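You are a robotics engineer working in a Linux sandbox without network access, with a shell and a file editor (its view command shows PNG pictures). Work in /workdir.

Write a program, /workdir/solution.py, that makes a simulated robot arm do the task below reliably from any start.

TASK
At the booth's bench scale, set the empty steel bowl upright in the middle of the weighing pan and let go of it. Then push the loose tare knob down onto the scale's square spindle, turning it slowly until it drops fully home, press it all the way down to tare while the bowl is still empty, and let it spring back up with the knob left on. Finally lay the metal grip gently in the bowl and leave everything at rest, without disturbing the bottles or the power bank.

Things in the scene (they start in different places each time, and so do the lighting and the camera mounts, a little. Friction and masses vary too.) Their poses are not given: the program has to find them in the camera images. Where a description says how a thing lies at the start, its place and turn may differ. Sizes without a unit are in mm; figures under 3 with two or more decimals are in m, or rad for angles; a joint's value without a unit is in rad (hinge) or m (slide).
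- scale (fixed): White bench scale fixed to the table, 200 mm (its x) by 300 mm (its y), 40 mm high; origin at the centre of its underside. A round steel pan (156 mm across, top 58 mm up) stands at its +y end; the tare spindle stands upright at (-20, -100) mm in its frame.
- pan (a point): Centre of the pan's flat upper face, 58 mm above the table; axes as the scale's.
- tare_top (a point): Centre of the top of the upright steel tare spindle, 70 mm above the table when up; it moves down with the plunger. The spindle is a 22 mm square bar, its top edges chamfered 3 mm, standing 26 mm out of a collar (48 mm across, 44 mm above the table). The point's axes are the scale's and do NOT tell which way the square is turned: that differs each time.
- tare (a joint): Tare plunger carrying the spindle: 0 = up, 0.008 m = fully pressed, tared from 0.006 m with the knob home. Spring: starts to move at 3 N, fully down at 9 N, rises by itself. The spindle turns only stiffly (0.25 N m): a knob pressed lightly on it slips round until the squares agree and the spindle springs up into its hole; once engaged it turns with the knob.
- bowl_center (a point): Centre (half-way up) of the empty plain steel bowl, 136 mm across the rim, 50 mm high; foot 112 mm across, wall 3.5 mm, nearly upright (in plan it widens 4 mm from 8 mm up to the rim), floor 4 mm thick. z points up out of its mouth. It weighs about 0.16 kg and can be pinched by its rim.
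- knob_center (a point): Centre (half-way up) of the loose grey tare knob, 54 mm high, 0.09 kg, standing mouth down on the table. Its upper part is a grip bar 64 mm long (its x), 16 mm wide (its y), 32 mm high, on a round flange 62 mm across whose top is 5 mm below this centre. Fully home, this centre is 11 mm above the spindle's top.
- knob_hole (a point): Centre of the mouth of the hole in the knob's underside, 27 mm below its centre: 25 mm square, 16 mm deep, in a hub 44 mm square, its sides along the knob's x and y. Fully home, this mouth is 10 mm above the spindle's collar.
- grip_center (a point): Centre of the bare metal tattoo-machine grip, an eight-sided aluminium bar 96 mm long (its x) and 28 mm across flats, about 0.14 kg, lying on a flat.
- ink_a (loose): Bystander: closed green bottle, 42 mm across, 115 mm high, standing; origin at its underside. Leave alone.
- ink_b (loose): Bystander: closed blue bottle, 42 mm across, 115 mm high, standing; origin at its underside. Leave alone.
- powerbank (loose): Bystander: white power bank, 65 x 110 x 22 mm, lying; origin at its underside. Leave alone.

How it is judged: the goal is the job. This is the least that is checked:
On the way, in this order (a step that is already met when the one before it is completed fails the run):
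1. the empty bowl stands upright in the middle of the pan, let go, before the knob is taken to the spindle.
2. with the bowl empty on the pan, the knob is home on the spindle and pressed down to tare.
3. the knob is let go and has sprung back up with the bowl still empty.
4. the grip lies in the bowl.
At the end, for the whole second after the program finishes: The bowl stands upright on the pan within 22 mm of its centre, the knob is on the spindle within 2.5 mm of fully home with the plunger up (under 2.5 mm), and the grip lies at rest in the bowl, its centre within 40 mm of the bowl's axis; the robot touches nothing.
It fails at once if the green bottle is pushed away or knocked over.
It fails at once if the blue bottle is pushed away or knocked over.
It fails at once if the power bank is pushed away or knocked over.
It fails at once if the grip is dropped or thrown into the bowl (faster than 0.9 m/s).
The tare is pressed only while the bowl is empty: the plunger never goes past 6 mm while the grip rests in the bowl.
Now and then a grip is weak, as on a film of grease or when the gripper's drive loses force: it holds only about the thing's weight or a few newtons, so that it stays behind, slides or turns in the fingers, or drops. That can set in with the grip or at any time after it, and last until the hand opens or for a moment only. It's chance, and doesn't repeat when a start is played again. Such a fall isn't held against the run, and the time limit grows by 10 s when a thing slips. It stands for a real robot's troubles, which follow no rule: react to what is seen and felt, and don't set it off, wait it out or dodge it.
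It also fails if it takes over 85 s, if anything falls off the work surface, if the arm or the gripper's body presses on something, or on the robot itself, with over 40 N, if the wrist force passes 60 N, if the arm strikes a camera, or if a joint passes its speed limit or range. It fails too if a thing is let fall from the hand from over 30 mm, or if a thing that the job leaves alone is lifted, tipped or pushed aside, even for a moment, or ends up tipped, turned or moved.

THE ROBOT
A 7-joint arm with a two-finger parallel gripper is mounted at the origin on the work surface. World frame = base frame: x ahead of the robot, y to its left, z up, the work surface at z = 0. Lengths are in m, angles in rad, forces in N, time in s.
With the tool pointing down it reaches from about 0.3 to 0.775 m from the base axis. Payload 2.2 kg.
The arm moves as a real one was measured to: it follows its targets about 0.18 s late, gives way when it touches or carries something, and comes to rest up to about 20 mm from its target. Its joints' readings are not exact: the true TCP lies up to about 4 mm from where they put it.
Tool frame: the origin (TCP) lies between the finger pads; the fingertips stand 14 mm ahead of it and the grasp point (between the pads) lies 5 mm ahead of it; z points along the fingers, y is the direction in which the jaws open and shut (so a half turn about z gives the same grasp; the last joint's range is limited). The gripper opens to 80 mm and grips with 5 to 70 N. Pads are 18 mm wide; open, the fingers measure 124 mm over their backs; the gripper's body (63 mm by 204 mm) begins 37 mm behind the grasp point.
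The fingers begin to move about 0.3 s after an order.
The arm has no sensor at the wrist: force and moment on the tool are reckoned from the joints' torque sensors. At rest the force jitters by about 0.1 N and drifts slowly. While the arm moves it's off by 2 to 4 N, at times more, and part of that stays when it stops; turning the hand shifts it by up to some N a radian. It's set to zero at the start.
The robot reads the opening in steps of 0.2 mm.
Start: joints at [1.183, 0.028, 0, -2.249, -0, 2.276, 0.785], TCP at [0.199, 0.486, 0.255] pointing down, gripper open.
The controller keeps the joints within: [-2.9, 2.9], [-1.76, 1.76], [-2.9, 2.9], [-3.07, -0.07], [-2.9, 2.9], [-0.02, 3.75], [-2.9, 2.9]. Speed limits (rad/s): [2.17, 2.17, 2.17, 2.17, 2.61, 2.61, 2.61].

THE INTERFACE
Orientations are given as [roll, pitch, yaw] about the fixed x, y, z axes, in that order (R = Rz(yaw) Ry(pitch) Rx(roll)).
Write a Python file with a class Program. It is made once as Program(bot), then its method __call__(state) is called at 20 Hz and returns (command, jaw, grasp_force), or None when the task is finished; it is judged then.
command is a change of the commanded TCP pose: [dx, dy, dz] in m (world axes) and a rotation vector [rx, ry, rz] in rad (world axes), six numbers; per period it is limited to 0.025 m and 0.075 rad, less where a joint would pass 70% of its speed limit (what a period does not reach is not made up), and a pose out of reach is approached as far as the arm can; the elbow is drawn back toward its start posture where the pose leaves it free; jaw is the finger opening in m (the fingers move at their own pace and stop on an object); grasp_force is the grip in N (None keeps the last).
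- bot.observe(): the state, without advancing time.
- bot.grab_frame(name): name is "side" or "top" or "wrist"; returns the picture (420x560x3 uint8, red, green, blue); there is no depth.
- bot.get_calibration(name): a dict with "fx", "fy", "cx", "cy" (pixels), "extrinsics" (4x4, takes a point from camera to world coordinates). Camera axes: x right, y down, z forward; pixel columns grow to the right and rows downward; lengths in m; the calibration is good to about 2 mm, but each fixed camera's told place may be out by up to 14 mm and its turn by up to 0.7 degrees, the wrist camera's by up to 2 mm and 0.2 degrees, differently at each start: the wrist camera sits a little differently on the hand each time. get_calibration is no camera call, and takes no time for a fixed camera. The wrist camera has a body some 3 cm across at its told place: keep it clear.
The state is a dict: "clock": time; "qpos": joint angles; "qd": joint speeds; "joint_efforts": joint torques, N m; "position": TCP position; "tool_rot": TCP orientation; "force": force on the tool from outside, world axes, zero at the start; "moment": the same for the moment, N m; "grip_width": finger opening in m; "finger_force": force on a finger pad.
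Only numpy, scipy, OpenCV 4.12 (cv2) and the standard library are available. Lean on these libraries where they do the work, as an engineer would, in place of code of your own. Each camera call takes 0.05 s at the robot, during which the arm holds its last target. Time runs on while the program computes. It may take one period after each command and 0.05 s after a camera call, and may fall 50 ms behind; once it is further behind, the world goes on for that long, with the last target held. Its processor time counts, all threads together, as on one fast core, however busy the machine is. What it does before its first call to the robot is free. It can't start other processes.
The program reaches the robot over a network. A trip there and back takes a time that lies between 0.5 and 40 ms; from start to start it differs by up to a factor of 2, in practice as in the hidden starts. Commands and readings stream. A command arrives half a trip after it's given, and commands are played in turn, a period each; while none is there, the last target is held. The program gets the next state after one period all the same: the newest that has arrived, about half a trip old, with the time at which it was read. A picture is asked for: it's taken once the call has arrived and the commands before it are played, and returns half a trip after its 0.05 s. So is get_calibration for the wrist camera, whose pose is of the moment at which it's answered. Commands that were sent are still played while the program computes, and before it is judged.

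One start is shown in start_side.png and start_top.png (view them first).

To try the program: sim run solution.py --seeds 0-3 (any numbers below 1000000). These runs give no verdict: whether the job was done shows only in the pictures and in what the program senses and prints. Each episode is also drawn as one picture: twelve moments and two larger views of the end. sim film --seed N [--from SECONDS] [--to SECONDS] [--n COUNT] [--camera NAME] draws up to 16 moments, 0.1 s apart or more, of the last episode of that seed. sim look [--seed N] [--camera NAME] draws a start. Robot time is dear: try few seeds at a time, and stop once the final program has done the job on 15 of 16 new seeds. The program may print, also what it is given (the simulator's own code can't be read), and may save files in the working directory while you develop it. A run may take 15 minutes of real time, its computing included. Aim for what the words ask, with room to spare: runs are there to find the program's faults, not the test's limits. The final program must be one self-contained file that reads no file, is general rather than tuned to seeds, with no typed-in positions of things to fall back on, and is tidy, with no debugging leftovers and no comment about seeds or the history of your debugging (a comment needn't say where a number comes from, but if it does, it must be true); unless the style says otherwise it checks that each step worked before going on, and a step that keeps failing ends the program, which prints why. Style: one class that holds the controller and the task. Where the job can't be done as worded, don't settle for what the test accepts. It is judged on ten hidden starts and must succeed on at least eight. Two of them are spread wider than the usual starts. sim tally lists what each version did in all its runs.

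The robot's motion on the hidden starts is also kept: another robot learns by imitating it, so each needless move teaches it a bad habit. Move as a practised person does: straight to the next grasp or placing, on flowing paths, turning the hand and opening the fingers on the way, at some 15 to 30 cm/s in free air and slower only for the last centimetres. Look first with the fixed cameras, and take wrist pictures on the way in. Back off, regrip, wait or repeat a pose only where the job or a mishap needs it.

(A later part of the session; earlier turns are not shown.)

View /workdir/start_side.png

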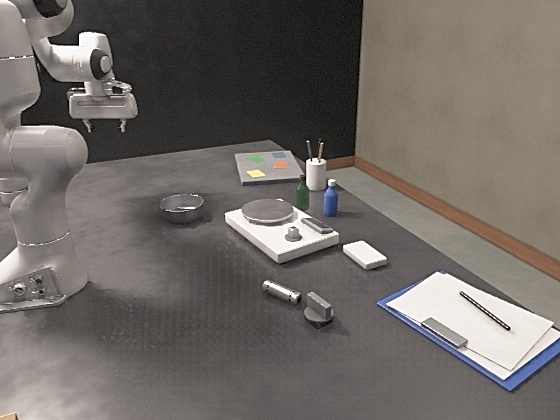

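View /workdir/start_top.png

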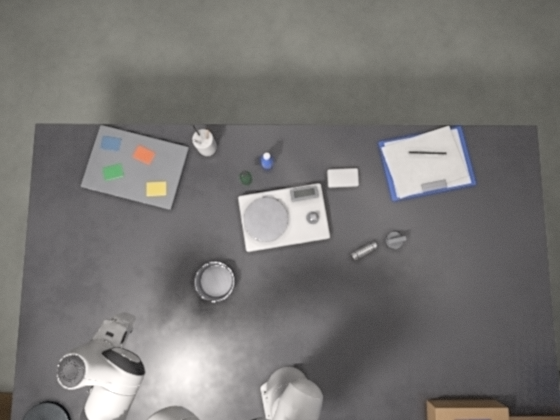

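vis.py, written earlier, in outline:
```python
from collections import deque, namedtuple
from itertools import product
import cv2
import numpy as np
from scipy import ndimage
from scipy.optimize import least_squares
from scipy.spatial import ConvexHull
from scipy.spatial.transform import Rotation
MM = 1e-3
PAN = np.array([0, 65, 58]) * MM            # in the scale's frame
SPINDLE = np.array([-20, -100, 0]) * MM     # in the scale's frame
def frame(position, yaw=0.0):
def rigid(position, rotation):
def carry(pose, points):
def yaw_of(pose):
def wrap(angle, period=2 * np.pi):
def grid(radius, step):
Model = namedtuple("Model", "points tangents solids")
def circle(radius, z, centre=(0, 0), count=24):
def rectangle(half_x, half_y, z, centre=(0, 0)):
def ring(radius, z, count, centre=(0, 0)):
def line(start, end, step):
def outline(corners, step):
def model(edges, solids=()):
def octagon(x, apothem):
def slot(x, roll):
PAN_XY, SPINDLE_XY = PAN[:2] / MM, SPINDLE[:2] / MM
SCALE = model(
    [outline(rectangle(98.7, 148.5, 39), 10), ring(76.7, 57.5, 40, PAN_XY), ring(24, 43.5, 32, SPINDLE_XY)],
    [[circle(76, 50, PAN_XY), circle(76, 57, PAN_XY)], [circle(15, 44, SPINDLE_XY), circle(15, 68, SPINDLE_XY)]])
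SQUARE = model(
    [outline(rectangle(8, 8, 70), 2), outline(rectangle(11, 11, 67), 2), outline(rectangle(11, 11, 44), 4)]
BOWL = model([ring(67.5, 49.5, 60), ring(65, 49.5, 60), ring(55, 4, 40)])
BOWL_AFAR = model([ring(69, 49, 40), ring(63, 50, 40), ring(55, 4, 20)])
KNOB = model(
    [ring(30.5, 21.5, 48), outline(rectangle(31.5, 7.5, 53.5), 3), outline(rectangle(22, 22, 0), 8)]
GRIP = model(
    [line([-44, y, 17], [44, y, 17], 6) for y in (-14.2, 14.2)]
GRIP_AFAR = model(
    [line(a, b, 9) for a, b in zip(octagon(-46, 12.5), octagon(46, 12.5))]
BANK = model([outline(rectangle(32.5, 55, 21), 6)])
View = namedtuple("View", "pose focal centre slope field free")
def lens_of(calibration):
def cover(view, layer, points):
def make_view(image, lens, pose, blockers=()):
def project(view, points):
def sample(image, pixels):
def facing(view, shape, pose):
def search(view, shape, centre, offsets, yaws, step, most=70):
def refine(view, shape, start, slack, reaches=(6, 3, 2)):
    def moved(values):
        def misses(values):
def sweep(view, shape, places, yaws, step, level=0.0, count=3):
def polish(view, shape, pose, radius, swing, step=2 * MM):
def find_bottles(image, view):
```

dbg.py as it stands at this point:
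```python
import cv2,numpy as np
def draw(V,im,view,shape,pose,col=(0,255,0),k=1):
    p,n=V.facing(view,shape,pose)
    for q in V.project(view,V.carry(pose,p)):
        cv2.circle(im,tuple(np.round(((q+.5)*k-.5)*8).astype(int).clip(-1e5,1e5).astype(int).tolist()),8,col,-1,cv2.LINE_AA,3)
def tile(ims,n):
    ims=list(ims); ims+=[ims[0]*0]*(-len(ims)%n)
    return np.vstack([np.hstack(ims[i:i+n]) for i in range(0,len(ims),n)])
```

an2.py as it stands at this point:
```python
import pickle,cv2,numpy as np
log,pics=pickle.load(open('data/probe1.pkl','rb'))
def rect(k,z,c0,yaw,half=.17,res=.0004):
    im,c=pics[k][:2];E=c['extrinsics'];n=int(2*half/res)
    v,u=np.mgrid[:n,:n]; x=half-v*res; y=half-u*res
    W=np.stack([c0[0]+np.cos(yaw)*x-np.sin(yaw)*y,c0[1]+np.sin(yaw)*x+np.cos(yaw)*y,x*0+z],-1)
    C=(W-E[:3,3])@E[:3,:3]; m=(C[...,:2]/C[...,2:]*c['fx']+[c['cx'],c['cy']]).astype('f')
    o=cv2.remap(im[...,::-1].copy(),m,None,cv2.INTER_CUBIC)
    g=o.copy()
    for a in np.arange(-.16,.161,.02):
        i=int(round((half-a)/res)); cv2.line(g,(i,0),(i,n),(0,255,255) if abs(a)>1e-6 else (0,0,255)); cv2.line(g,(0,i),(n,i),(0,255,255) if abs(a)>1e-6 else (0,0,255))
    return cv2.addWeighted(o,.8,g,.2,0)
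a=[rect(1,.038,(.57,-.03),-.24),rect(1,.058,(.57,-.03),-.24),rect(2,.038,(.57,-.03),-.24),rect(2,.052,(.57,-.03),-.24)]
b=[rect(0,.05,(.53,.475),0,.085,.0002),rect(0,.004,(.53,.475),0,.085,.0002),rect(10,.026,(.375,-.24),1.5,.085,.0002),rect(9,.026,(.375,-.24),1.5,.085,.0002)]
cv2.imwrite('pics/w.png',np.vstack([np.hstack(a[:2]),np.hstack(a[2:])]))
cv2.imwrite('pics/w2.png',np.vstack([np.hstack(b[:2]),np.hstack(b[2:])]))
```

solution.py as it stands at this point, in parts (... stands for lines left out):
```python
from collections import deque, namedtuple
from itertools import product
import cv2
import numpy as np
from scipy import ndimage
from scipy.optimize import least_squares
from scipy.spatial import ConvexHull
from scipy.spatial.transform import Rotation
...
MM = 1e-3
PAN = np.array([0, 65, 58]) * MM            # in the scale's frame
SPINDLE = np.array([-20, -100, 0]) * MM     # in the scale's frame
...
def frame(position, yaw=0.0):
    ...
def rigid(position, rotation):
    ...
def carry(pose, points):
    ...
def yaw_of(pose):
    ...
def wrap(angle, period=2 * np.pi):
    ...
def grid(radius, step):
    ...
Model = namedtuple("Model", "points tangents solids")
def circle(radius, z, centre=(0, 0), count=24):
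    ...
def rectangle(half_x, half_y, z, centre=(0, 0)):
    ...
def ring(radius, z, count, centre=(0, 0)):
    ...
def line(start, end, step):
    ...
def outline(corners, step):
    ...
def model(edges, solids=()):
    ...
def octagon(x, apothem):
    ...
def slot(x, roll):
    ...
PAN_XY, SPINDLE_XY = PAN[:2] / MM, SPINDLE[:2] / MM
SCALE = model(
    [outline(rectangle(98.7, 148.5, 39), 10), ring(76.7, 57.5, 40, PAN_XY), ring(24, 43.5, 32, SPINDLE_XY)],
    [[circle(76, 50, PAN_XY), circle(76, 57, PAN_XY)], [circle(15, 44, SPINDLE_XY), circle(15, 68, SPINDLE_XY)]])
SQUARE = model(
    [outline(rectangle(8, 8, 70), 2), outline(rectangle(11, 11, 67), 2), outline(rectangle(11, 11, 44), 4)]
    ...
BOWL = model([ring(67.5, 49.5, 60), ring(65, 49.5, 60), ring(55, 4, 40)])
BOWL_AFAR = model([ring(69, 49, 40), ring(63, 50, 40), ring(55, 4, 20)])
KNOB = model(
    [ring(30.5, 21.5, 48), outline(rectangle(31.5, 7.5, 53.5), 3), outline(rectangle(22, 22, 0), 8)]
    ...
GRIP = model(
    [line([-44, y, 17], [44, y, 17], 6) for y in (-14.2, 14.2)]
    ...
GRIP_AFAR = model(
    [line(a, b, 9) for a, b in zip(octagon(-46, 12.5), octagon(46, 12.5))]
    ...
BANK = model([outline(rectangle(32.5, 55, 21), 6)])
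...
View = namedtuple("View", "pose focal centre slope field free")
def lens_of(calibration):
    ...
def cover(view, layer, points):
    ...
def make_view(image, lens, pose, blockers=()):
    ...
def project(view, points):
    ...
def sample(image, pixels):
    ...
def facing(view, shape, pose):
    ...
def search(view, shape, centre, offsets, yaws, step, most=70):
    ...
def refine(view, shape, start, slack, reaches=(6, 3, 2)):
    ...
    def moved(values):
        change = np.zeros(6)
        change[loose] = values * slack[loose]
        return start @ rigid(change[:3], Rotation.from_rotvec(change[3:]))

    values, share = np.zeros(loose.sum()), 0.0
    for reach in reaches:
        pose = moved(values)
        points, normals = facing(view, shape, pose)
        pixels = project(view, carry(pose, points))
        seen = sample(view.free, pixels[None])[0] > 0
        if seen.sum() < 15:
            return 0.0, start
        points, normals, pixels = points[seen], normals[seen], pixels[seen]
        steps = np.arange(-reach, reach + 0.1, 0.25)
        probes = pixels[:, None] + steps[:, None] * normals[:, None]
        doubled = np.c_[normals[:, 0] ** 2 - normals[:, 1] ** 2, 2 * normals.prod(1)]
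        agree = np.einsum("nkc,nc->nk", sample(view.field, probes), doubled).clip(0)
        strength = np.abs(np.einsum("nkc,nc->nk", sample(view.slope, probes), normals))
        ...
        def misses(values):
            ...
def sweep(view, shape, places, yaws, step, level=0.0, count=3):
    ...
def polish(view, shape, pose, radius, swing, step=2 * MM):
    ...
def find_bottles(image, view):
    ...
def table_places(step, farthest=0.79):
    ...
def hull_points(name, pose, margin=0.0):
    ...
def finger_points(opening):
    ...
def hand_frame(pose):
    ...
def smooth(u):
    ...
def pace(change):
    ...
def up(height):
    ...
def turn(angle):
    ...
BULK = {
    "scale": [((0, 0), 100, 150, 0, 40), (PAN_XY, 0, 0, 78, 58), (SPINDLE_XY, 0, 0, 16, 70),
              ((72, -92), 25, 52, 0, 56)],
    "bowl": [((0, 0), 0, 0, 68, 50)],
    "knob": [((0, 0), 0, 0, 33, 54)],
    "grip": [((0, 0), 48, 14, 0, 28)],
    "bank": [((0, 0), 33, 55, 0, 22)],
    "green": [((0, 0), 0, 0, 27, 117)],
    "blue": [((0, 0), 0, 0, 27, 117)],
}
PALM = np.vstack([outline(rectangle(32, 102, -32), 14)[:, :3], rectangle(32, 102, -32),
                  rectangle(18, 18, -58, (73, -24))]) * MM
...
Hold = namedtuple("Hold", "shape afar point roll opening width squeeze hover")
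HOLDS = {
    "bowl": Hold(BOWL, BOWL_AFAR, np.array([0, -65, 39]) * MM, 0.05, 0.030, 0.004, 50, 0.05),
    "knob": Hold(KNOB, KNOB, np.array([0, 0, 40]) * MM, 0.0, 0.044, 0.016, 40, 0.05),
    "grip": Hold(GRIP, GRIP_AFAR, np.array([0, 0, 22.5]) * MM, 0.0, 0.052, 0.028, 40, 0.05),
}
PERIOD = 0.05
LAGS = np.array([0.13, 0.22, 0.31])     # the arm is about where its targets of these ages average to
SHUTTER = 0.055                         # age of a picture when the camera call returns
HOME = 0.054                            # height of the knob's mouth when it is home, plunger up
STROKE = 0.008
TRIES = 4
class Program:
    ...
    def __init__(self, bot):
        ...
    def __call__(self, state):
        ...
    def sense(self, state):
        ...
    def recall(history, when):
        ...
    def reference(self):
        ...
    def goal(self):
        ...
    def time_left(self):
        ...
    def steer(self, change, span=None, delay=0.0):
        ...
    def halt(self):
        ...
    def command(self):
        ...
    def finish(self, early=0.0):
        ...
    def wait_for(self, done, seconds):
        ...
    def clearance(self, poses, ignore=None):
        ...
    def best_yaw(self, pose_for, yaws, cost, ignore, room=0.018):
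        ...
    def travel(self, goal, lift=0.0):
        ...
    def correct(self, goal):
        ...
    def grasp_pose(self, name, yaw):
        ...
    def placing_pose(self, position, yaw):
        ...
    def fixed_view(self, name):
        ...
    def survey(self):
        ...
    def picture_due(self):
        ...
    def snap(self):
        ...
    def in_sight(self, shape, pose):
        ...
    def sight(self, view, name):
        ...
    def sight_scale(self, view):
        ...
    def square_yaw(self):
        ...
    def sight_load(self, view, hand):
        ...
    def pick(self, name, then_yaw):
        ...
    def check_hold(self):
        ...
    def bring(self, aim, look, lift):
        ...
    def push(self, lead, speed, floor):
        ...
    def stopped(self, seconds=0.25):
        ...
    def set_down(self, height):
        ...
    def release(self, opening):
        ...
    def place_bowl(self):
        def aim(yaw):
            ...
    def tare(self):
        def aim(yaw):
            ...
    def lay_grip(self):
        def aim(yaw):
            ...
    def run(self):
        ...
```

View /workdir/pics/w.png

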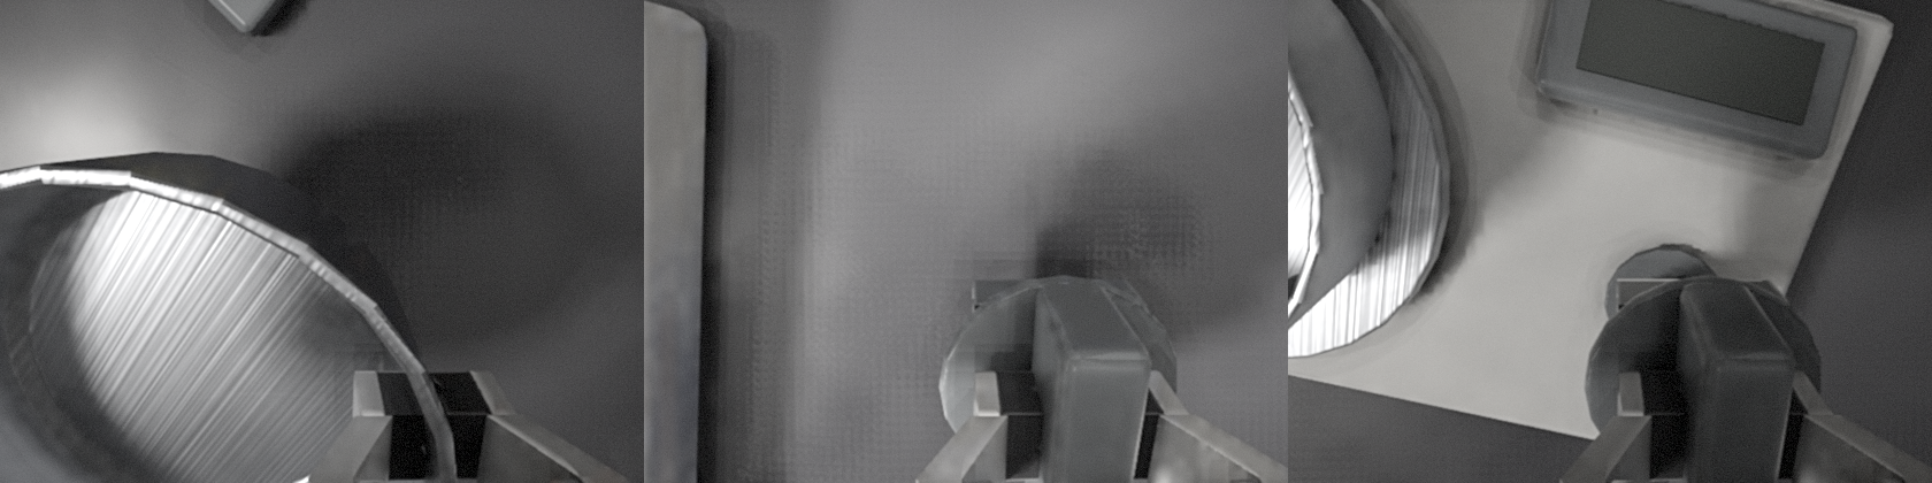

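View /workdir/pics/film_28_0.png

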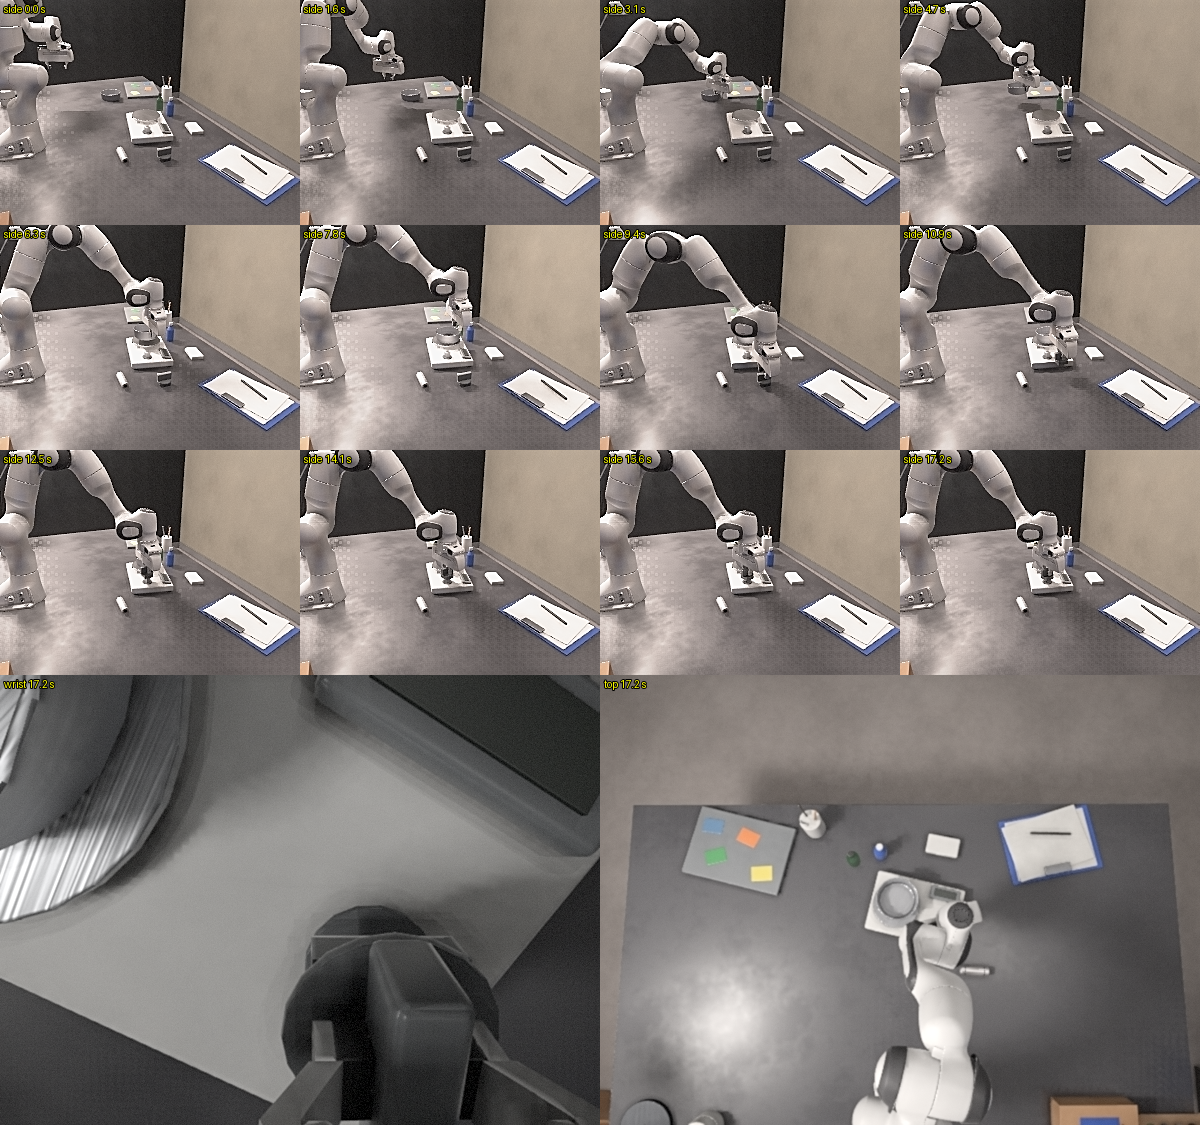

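```bash
cd /workdir; cat > ident.py <<'E'
import pickle,numpy as np,sys
from scipy.spatial.transform import Rotation as Ro
import solution as V
np.set_printoptions(precision=4,suppress=True,linewidth=200)
DH=[(0,.333,0),(0,0,-1),(0,.316,1),(.0825,0,1),(-.0825,.384,-1),(0,0,1),(.088,0,1)]
def fk(q):
    T=np.eye(4);ax=[];o=[]
    for (a,d,al),th in zip(DH,q):
        T=T@V.rigid([a,0,0],Ro.from_rotvec([al*np.pi/2,0,0]))@V.frame([0,0,d],th);ax.append(T[:3,2]);o.append(T[:3,3])
    return T,np.array(ax),np.array(o)
def jac(s):
    T,ax,o=fk(s['qpos']);return np.vstack([np.cross(ax,s['position']-o).T,ax.T])
log,_=pickle.load(open('data/probe1.pkl','rb'))
C=np.array([l[1] for l in log]);d=np.diff(C,axis=0); n=np.linalg.norm(d,axis=1,keepdims=True); d*=np.minimum(1,.025/np.maximum(n,1e-9)); C=np.vstack([C[0],C[0]+np.cumsum(d,0)])
runs=[([l[0] for l in log],C,Ro.from_rotvec([l[2] for l in log]))]
K=pickle.load(open('data/run_0.pkl','rb'))['ticks'][:230]
runs.append(([k['st'] for k in K],np.array([k['sent'][:3] for k in K]),Ro.from_euler('xyz',[k['sent'][3:]+[np.pi,0,0] for k in K])))
s=K[50]['st'];T=fk(s['qpos'])[0];print((np.linalg.inv(T)@np.r_[s['position'],1]))
for S,C,R in runs:
  t=np.array([s['clock'] for s in S]);Q=np.array([s['qpos'] for s in S]);QD=np.array([s['qd'] for s in S]);TAU=np.array([s['joint_efforts'] for s in S])
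  DQ=np.array([np.linalg.pinv(jac(s))@np.r_[c-s['position'],(r*Ro.from_euler('xyz',s['tool_rot']).inv()).as_rotvec()] for s,c,r in zip(S,C,R)])
  QC=Q+DQ;QDD=np.gradient(QD,t,axis=0)
  for dl in (.05,.1,.15):
    E=np.array([np.interp(t-dl,t,QC[:,j]) for j in range(7)]).T-Q
    print('delay',dl)
    for j in (0,1,2,3,4,5,6):
        o={0:2,2:0,1:3,3:1,5:3,4:0,6:0}[j]
        A=np.c_[QD[:,j],QDD[:,j],QDD[:,o],np.tanh(QD[:,j]/.01),np.ones(len(t))];m=np.abs(QD[:,j])>.012
        if m.sum()<20: continue
        x=np.linalg.lstsq(A[m],E[m,j],rcond=None)[0];print(' ',j,x,'rms %.4f'%(A@x-E[:,j])[m].std(),'rest %.4f'%E[~m,j].std())
E
python3 ident.py
```

```text
[-0.     -0.      0.2056  1.    ]
delay 0.05
  0 [0.1378 0.0093 0.0045 0.0133 0.0139] rms 0.0082 rest 0.0072
  1 [ 0.2067  0.0246 -0.0011  0.0251 -0.0107] rms 0.0120 rest 0.0132
  2 [ 0.1704  0.0046  0.007   0.0039 -0.0106] rms 0.0076 rest 0.0067
  3 [ 0.2316 -0.0063  0.0341  0.0294 -0.002 ] rms 0.0214 rest 0.0172
  4 [ 0.1362 -0.0053 -0.0036  0.0175  0.0105] rms 0.0078 rest 0.0156
  5 [ 0.1578  0.0158 -0.0008  0.0282 -0.0145] rms 0.0122 rest 0.0133
  6 [ 0.1883  0.0106  0.0079  0.0203 -0.0025] rms 0.0096 rest 0.0175
delay 0.1
  0 [0.0913 0.0048 0.0038 0.0128 0.0137] rms 0.0082 rest 0.0068
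  1 [ 0.1707  0.0178 -0.0037  0.0227 -0.0106] rms 0.0111 rest 0.0123
  2 [ 0.1202 -0.002   0.006   0.0041 -0.0107] rms 0.0076 rest 0.0065
  3 [ 0.1878 -0.0164  0.0333  0.0285 -0.0028] rms 0.0211 rest 0.0162
  4 [ 0.0773 -0.0106 -0.0024  0.0176  0.0105] rms 0.0079 rest 0.0156
  5 [ 0.1287  0.0087  0.0002  0.0259 -0.0142] rms 0.0120 rest 0.0128
  6 [ 0.141   0.0033  0.0083  0.0202 -0.0028] rms 0.0085 rest 0.0166
delay 0.15
  0 [0.0434 0.002  0.0033 0.0124 0.0134] rms 0.0082 rest 0.0067
  1 [ 0.1295  0.0115 -0.0055  0.0209 -0.0105] rms 0.0109 rest 0.0120
  2 [ 0.0669 -0.0062  0.0046  0.0046 -0.0109] rms 0.0076 rest 0.0065
  3 [ 0.139  -0.025   0.0327  0.0284 -0.0032] rms 0.0208 rest 0.0159
  4 [ 0.0167 -0.0138 -0.001   0.0175  0.0104] rms 0.0080 rest 0.0158
  5 [ 0.0896  0.0024  0.0009  0.0243 -0.0138] rms 0.0118 rest 0.0128
  6 [ 0.0916 -0.0022  0.0086  0.0203 -0.0027] rms 0.0080 rest 0.0164
delay 0.05
  0 [0.1639 0.0091 0.0003 0.0118 0.0083] rms 0.0081 rest 0.0141
  1 [ 0.2199  0.0254 -0.0035  0.0224 -0.0117] rms 0.0119 rest 0.0168
  2 [ 0.1628  0.0116 -0.0002  0.0041 -0.0081] rms 0.0089 rest 0.0125
  3 [ 0.2391  0.0128  0.0081  0.0288 -0.0052] rms 0.0164 rest 0.0188
  4 [0.1635 0.0007 0.0017 0.0159 0.0146] rms 0.0077 rest 0.0133
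  5 [ 0.1606  0.0188  0.0097  0.0087 -0.0068] rms 0.0107 rest 0.0179
  6 [ 0.1676  0.0087  0.0011  0.0239 -0.0116] rms 0.0061 rest 0.0176
delay 0.1
  0 [ 0.1134  0.004  -0.004   0.0135  0.0096] rms 0.0078 rest 0.0103
  1 [ 0.1856  0.0172 -0.0056  0.0197 -0.0117] rms 0.0105 rest 0.0128
  2 [ 0.1118  0.0075 -0.0015  0.005  -0.0082] rms 0.0089 rest 0.0105
  3 [ 0.1921  0.0048  0.0046  0.0292 -0.006 ] rms 0.0170 rest 0.0156
  4 [ 0.1142 -0.0023  0.0035  0.0158  0.0145] rms 0.0075 rest 0.0131
  5 [ 0.1303  0.0133  0.0104  0.0084 -0.0076] rms 0.0103 rest 0.0147
  6 [ 0.1243  0.0027 -0.      0.0234 -0.0114] rms 0.0059 rest 0.0168
delay 0.15
  0 [ 0.0623  0.0001 -0.0033  0.0149  0.0107] rms 0.0077 rest 0.0075
  1 [ 0.144   0.0087 -0.0052  0.018  -0.0115] rms 0.0102 rest 0.0121
  2 [ 0.0565  0.0054 -0.0019  0.0059 -0.0083] rms 0.0089 rest 0.0087
  3 [ 0.1407  0.0006 -0.0002  0.0298 -0.0065] rms 0.0170 rest 0.0141
  4 [ 0.0626 -0.0038  0.0048  0.0157  0.0144] rms 0.0073 rest 0.0131
  5 [ 0.0923  0.0089  0.0096  0.0087 -0.0083] rms 0.0101 rest 0.0128
  6 [ 0.0771 -0.0009 -0.0009  0.0229 -0.011 ] rms 0.0058 rest 0.0169
```

```bash
cd /workdir; cat > t4.py <<'E'
import pickle,vis as V
from vis import *
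from dbg import *
np.set_printoptions(precision=1,suppress=True,linewidth=200)
log,pics=pickle.load(open('data/probe1.pkl','rb'));L=pickle.load(open('data/run_0.pkl','rb'))
vs=[(pics[k][0],make_view(pics[k][0],pics[k][1],pics[k][1]['extrinsics'])) for k in (1,2,3,4,5,6)]+[(L['pics'][k]['im'],make_view(L['pics'][k]['im'],L['pics'][k]['lens'],L['pics'][k]['pose'])) for k in (9,10,13)]
Ps=[]
for im,v in vs:
    s,p=search(v,SCALE,np.array((.575,-.055,0)),grid(.03,.003),np.arange(-.35,-.2,.01),.003);Ps.append(refine(v,SCALE,p,[.005,.005,.003,0,0,.1])[1])
def sc(g):
    x0,x1,y0,y1,z0,z1=g
    e=outline(np.array([[x0,y0,z0],[x1,y0,z1],[x1,y1,z1],[x0,y1,z0]]),200) if 0 else np.vstack([np.linspace(a,b,14)[1:-1] for a,b in zip(*(lambda c:(c,np.roll(c,-1,0)))(np.array([[x0,y0,z0],[x1,y0,z1],[x1,y1,z1],[x0,y1,z0]])))])
    return e*MM
g=np.array([61,87,-130,-52,50,55.])
for R in (16,12,8,5,3):
    obs=[]
    for (im,v),P in zip(vs,Ps):
        q=project(v,carry(P,sc(g)));c=q.reshape(4,12,2);t=(c[:,-1]-c[:,0]);t/=np.linalg.norm(t,axis=1)[:,None];n=np.repeat(t[:,::-1]*[1,-1],12,0);n*=np.sign(((q-q.mean(0))*n).sum(1))[:,None]
        st=np.arange(-R,R+.1,.25);pb=q[:,None]+st[:,None]*n[:,None];G=np.einsum('nkc,nc->nk',sample(v.slope,pb),n);j=G.argmax(1)
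        obs.append((pb[np.arange(48),j],n,(G.max(1)>3)&(sample(v.free,q[None])[0]>0)))
    r=least_squares(lambda g:np.concatenate([((project(v,carry(P,sc(g)))-e)*n).sum(1)[ok] for (im,v),P,(e,n,ok) in zip(vs,Ps,obs)]),g,loss='cauchy');g=r.x;print(g,np.median(abs(r.fun)))
ims=[]
for (im,v),P in zip(vs,Ps):
    o=im[...,::-1].copy()
    for q in project(v,carry(P,np.vstack([sc(g),outline(rectangle(99,149,7),10)[:,:3]*MM]))): cv2.circle(o,tuple(q.round().astype(int).tolist()),1,(0,255,0),-1)
    ims.append(o)
cv2.imwrite('pics/w.png',tile(ims,3))
E
python3 t4.py
```

View /workdir/pics/w.png

```text
[  57.6   91.8 -133.5  -47.    56.5   46.9] 1.030771012915397
[  57.5   93.7 -134.1  -47.1   57.1   43.6] 0.7617180272567442
[  57.5   93.8 -133.9  -47.1   57.    43.6] 0.6771674307448
[  57.5   93.7 -133.9  -47.1   56.9   43.8] 0.551924115171217
[  57.6   93.9 -133.8  -47.1   56.7   43.9] 0.5585258933146153
```

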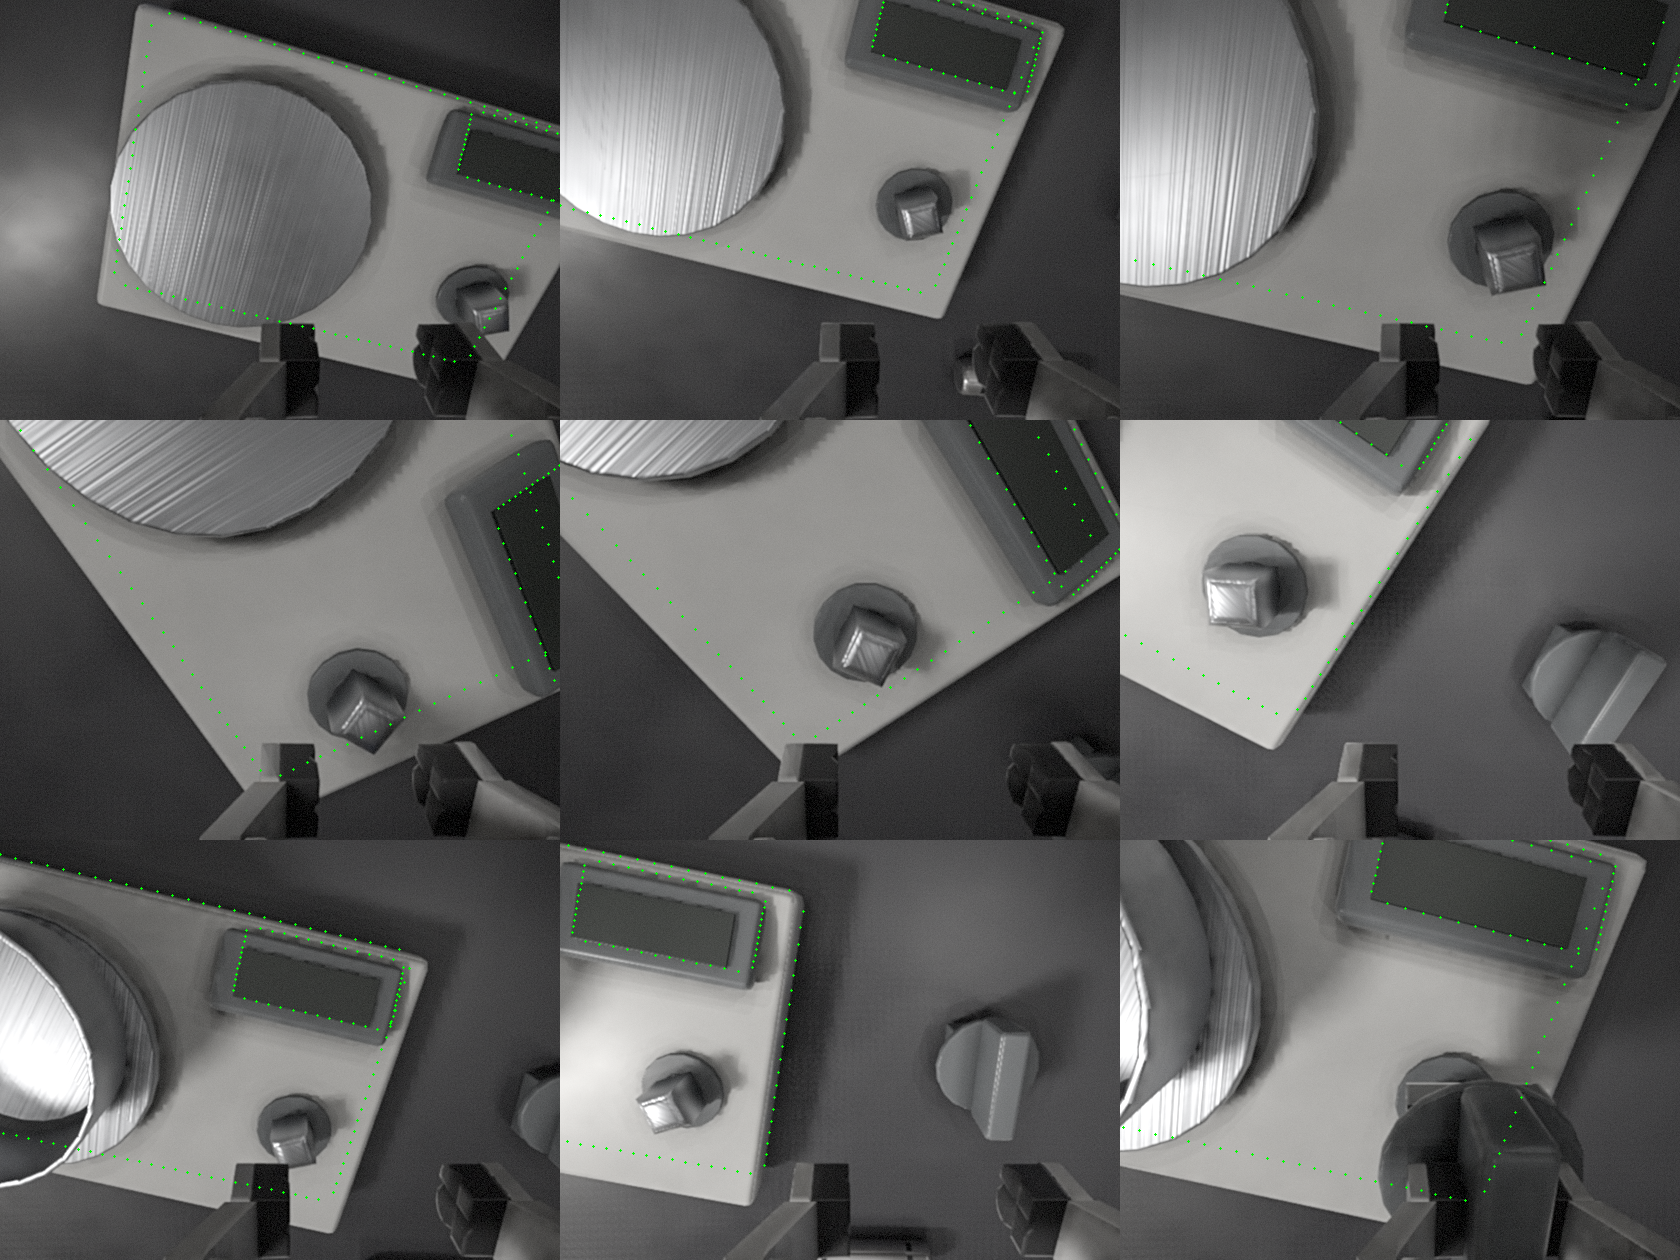

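```bash
cd /workdir; sed -i 's/g=np.array(\[61,87,-130,-52,50,55.\])/g=np.array([57.5,84,-123,-47,57,48.])/; s/for R in (16,12,8,5,3)/for R in (6,5,3,3)/' t4.py; python3 t4.py
cat > t5.py <<'E'
import pickle,solution as V
from solution import *
from dbg import *
np.set_printoptions(precision=1,suppress=True,linewidth=200)
L=pickle.load(open('data/run_0.pkl','rb'));ims=[]
BOWL2=model([ring(67.4,49.5,60),ring(65.3,49.8,60),ring(55,4,40)])
for k,m,sl,r in ((5,BOWL2,[.003,.003,.003,.05,.05,0],(20,12,6,3)),(7,BOWL2,[.003,.003,.003,.05,.05,0],(20,12,6,3)),(12,KNOB,[.002,.002,.002,0,0,0],(12,6,3)),(13,KNOB,[.002,.002,.002,0,0,0],(12,6,3))):
    p=L['pics'][k];hand=p['pose']@np.linalg.inv(L['mount'])
    v=make_view(p['im'],p['lens'],p['pose'],[carry(hand,f) for f in finger_points(p['width'])])
    held=L['pics'][12 if k>10 else 4]['held']
    sh,q=refine(v,m,hand@held,sl,r);h=np.diag([1,-1,-1,1])@np.linalg.inv(hand)@q;print(sh,h[:3,3]*1e3,Rotation.from_matrix(h[:3,:3]).as_euler('xyz',degrees=True))
    o=cv2.resize(cv2.convertScaleAbs(p['im'][...,::-1],alpha=1.6),None,fx=3,fy=3,interpolation=cv2.INTER_CUBIC);draw(V,o,v,m,q,k=3)
    ims.append(o[560:1260,720:1560] if k>10 else cv2.resize(o[260:1260,:1200],(840,700)))
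cv2.imwrite('pics/w.png',tile(ims,2))
E
python3 t5.py
```

View /workdir/pics/w.png

```text
[  57.5   84.1 -123.2  -47.    56.5   49.6] 0.541901450715063
[  57.5   84.1 -123.2  -47.    56.4   49.8] 0.5176727303931665
[  57.5   84.1 -123.2  -47.    56.4   49.8] 0.4983455220850617
[  57.5   84.1 -123.2  -47.    56.4   49.8] 0.4964558603381948
0.3333333333333333 [-10.3  61.6 -42.9] [-4.6  3.1 -0.2]
0.5 [ -8.6  59.8 -42.5] [-5.4  0.9 -0.1]
0.4444444444444444 [ -2.9  -1.2 -39.5] [-0.2  0.4 -0. ]
0.5652173913043478 [ -2.3  -1.2 -39.8] [-0.2  0.4 -0. ]
```

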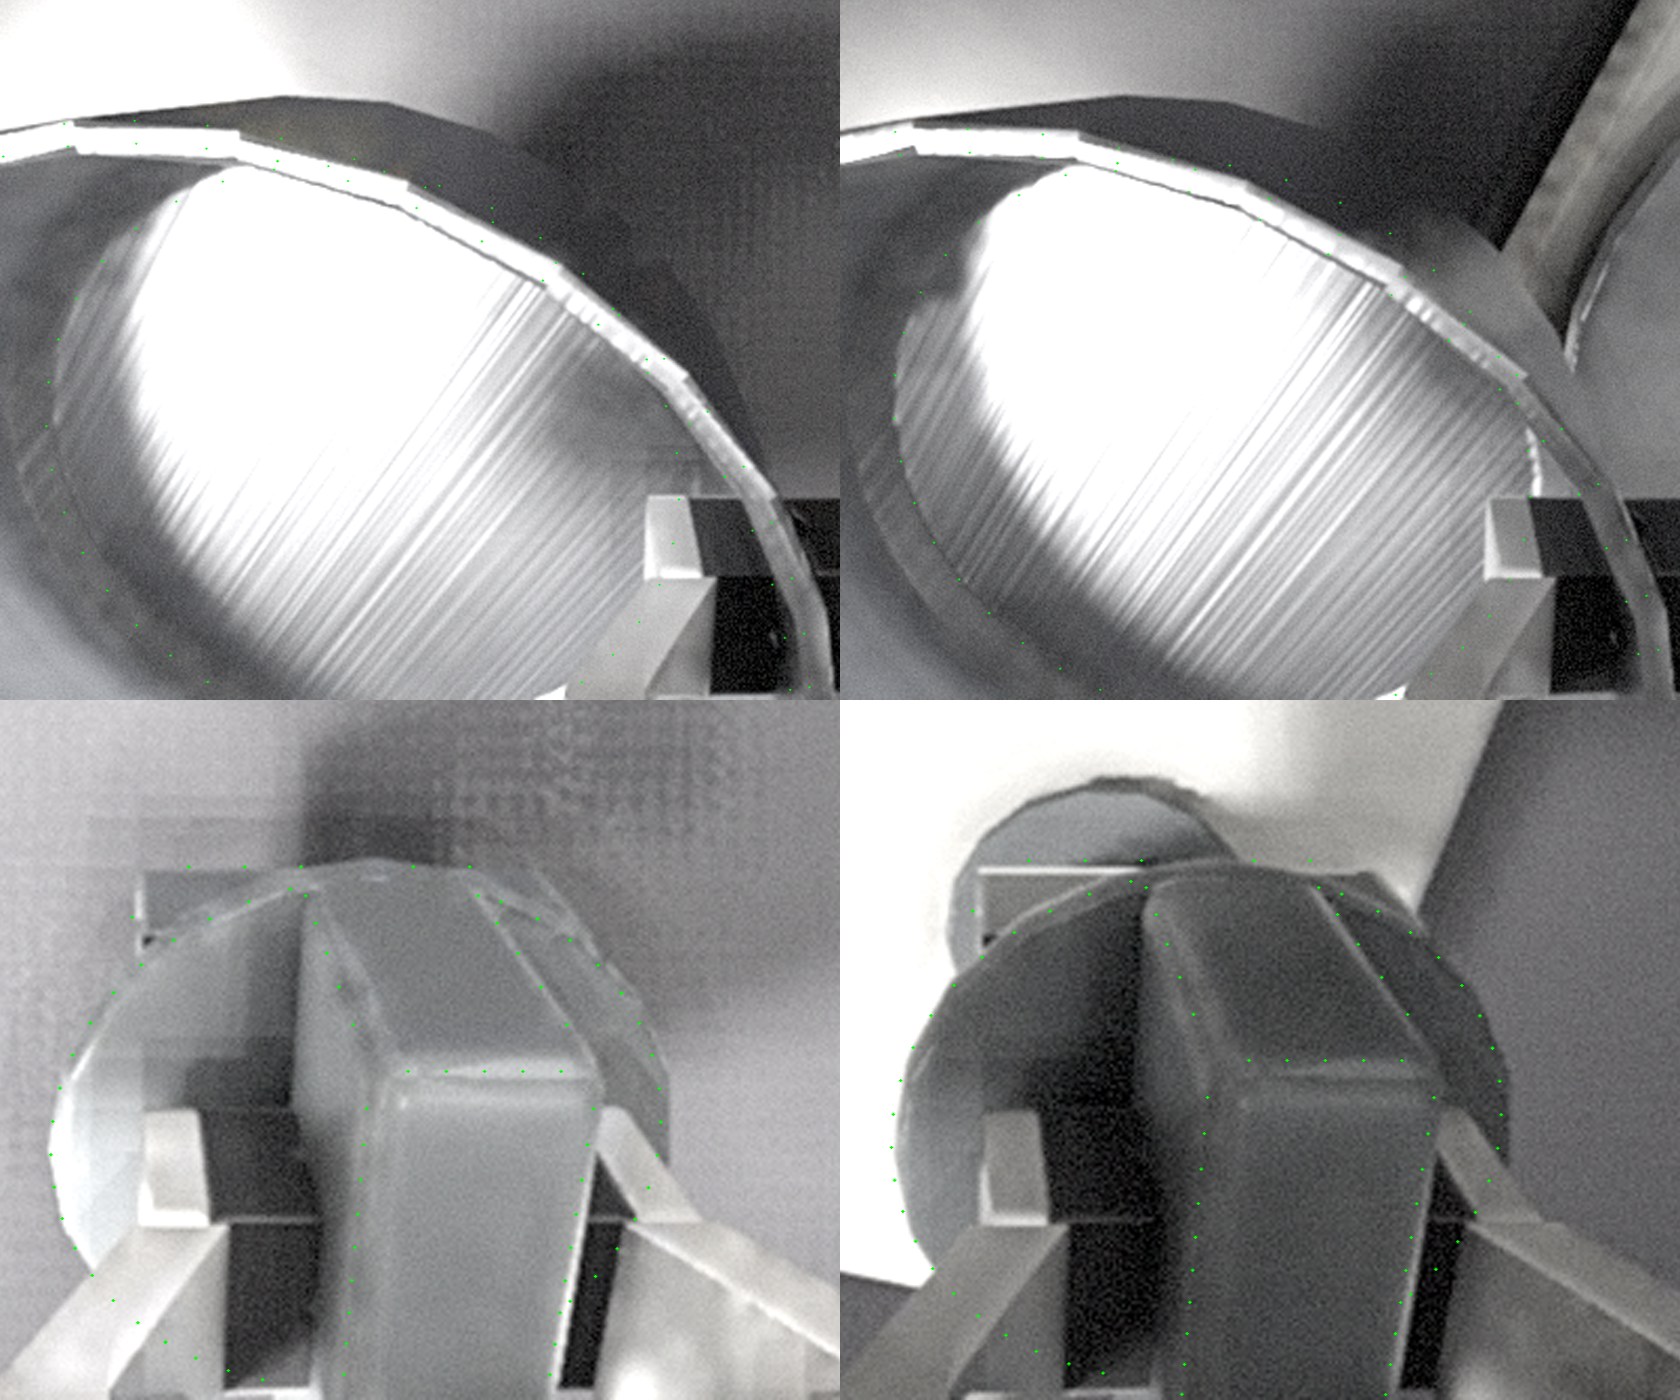

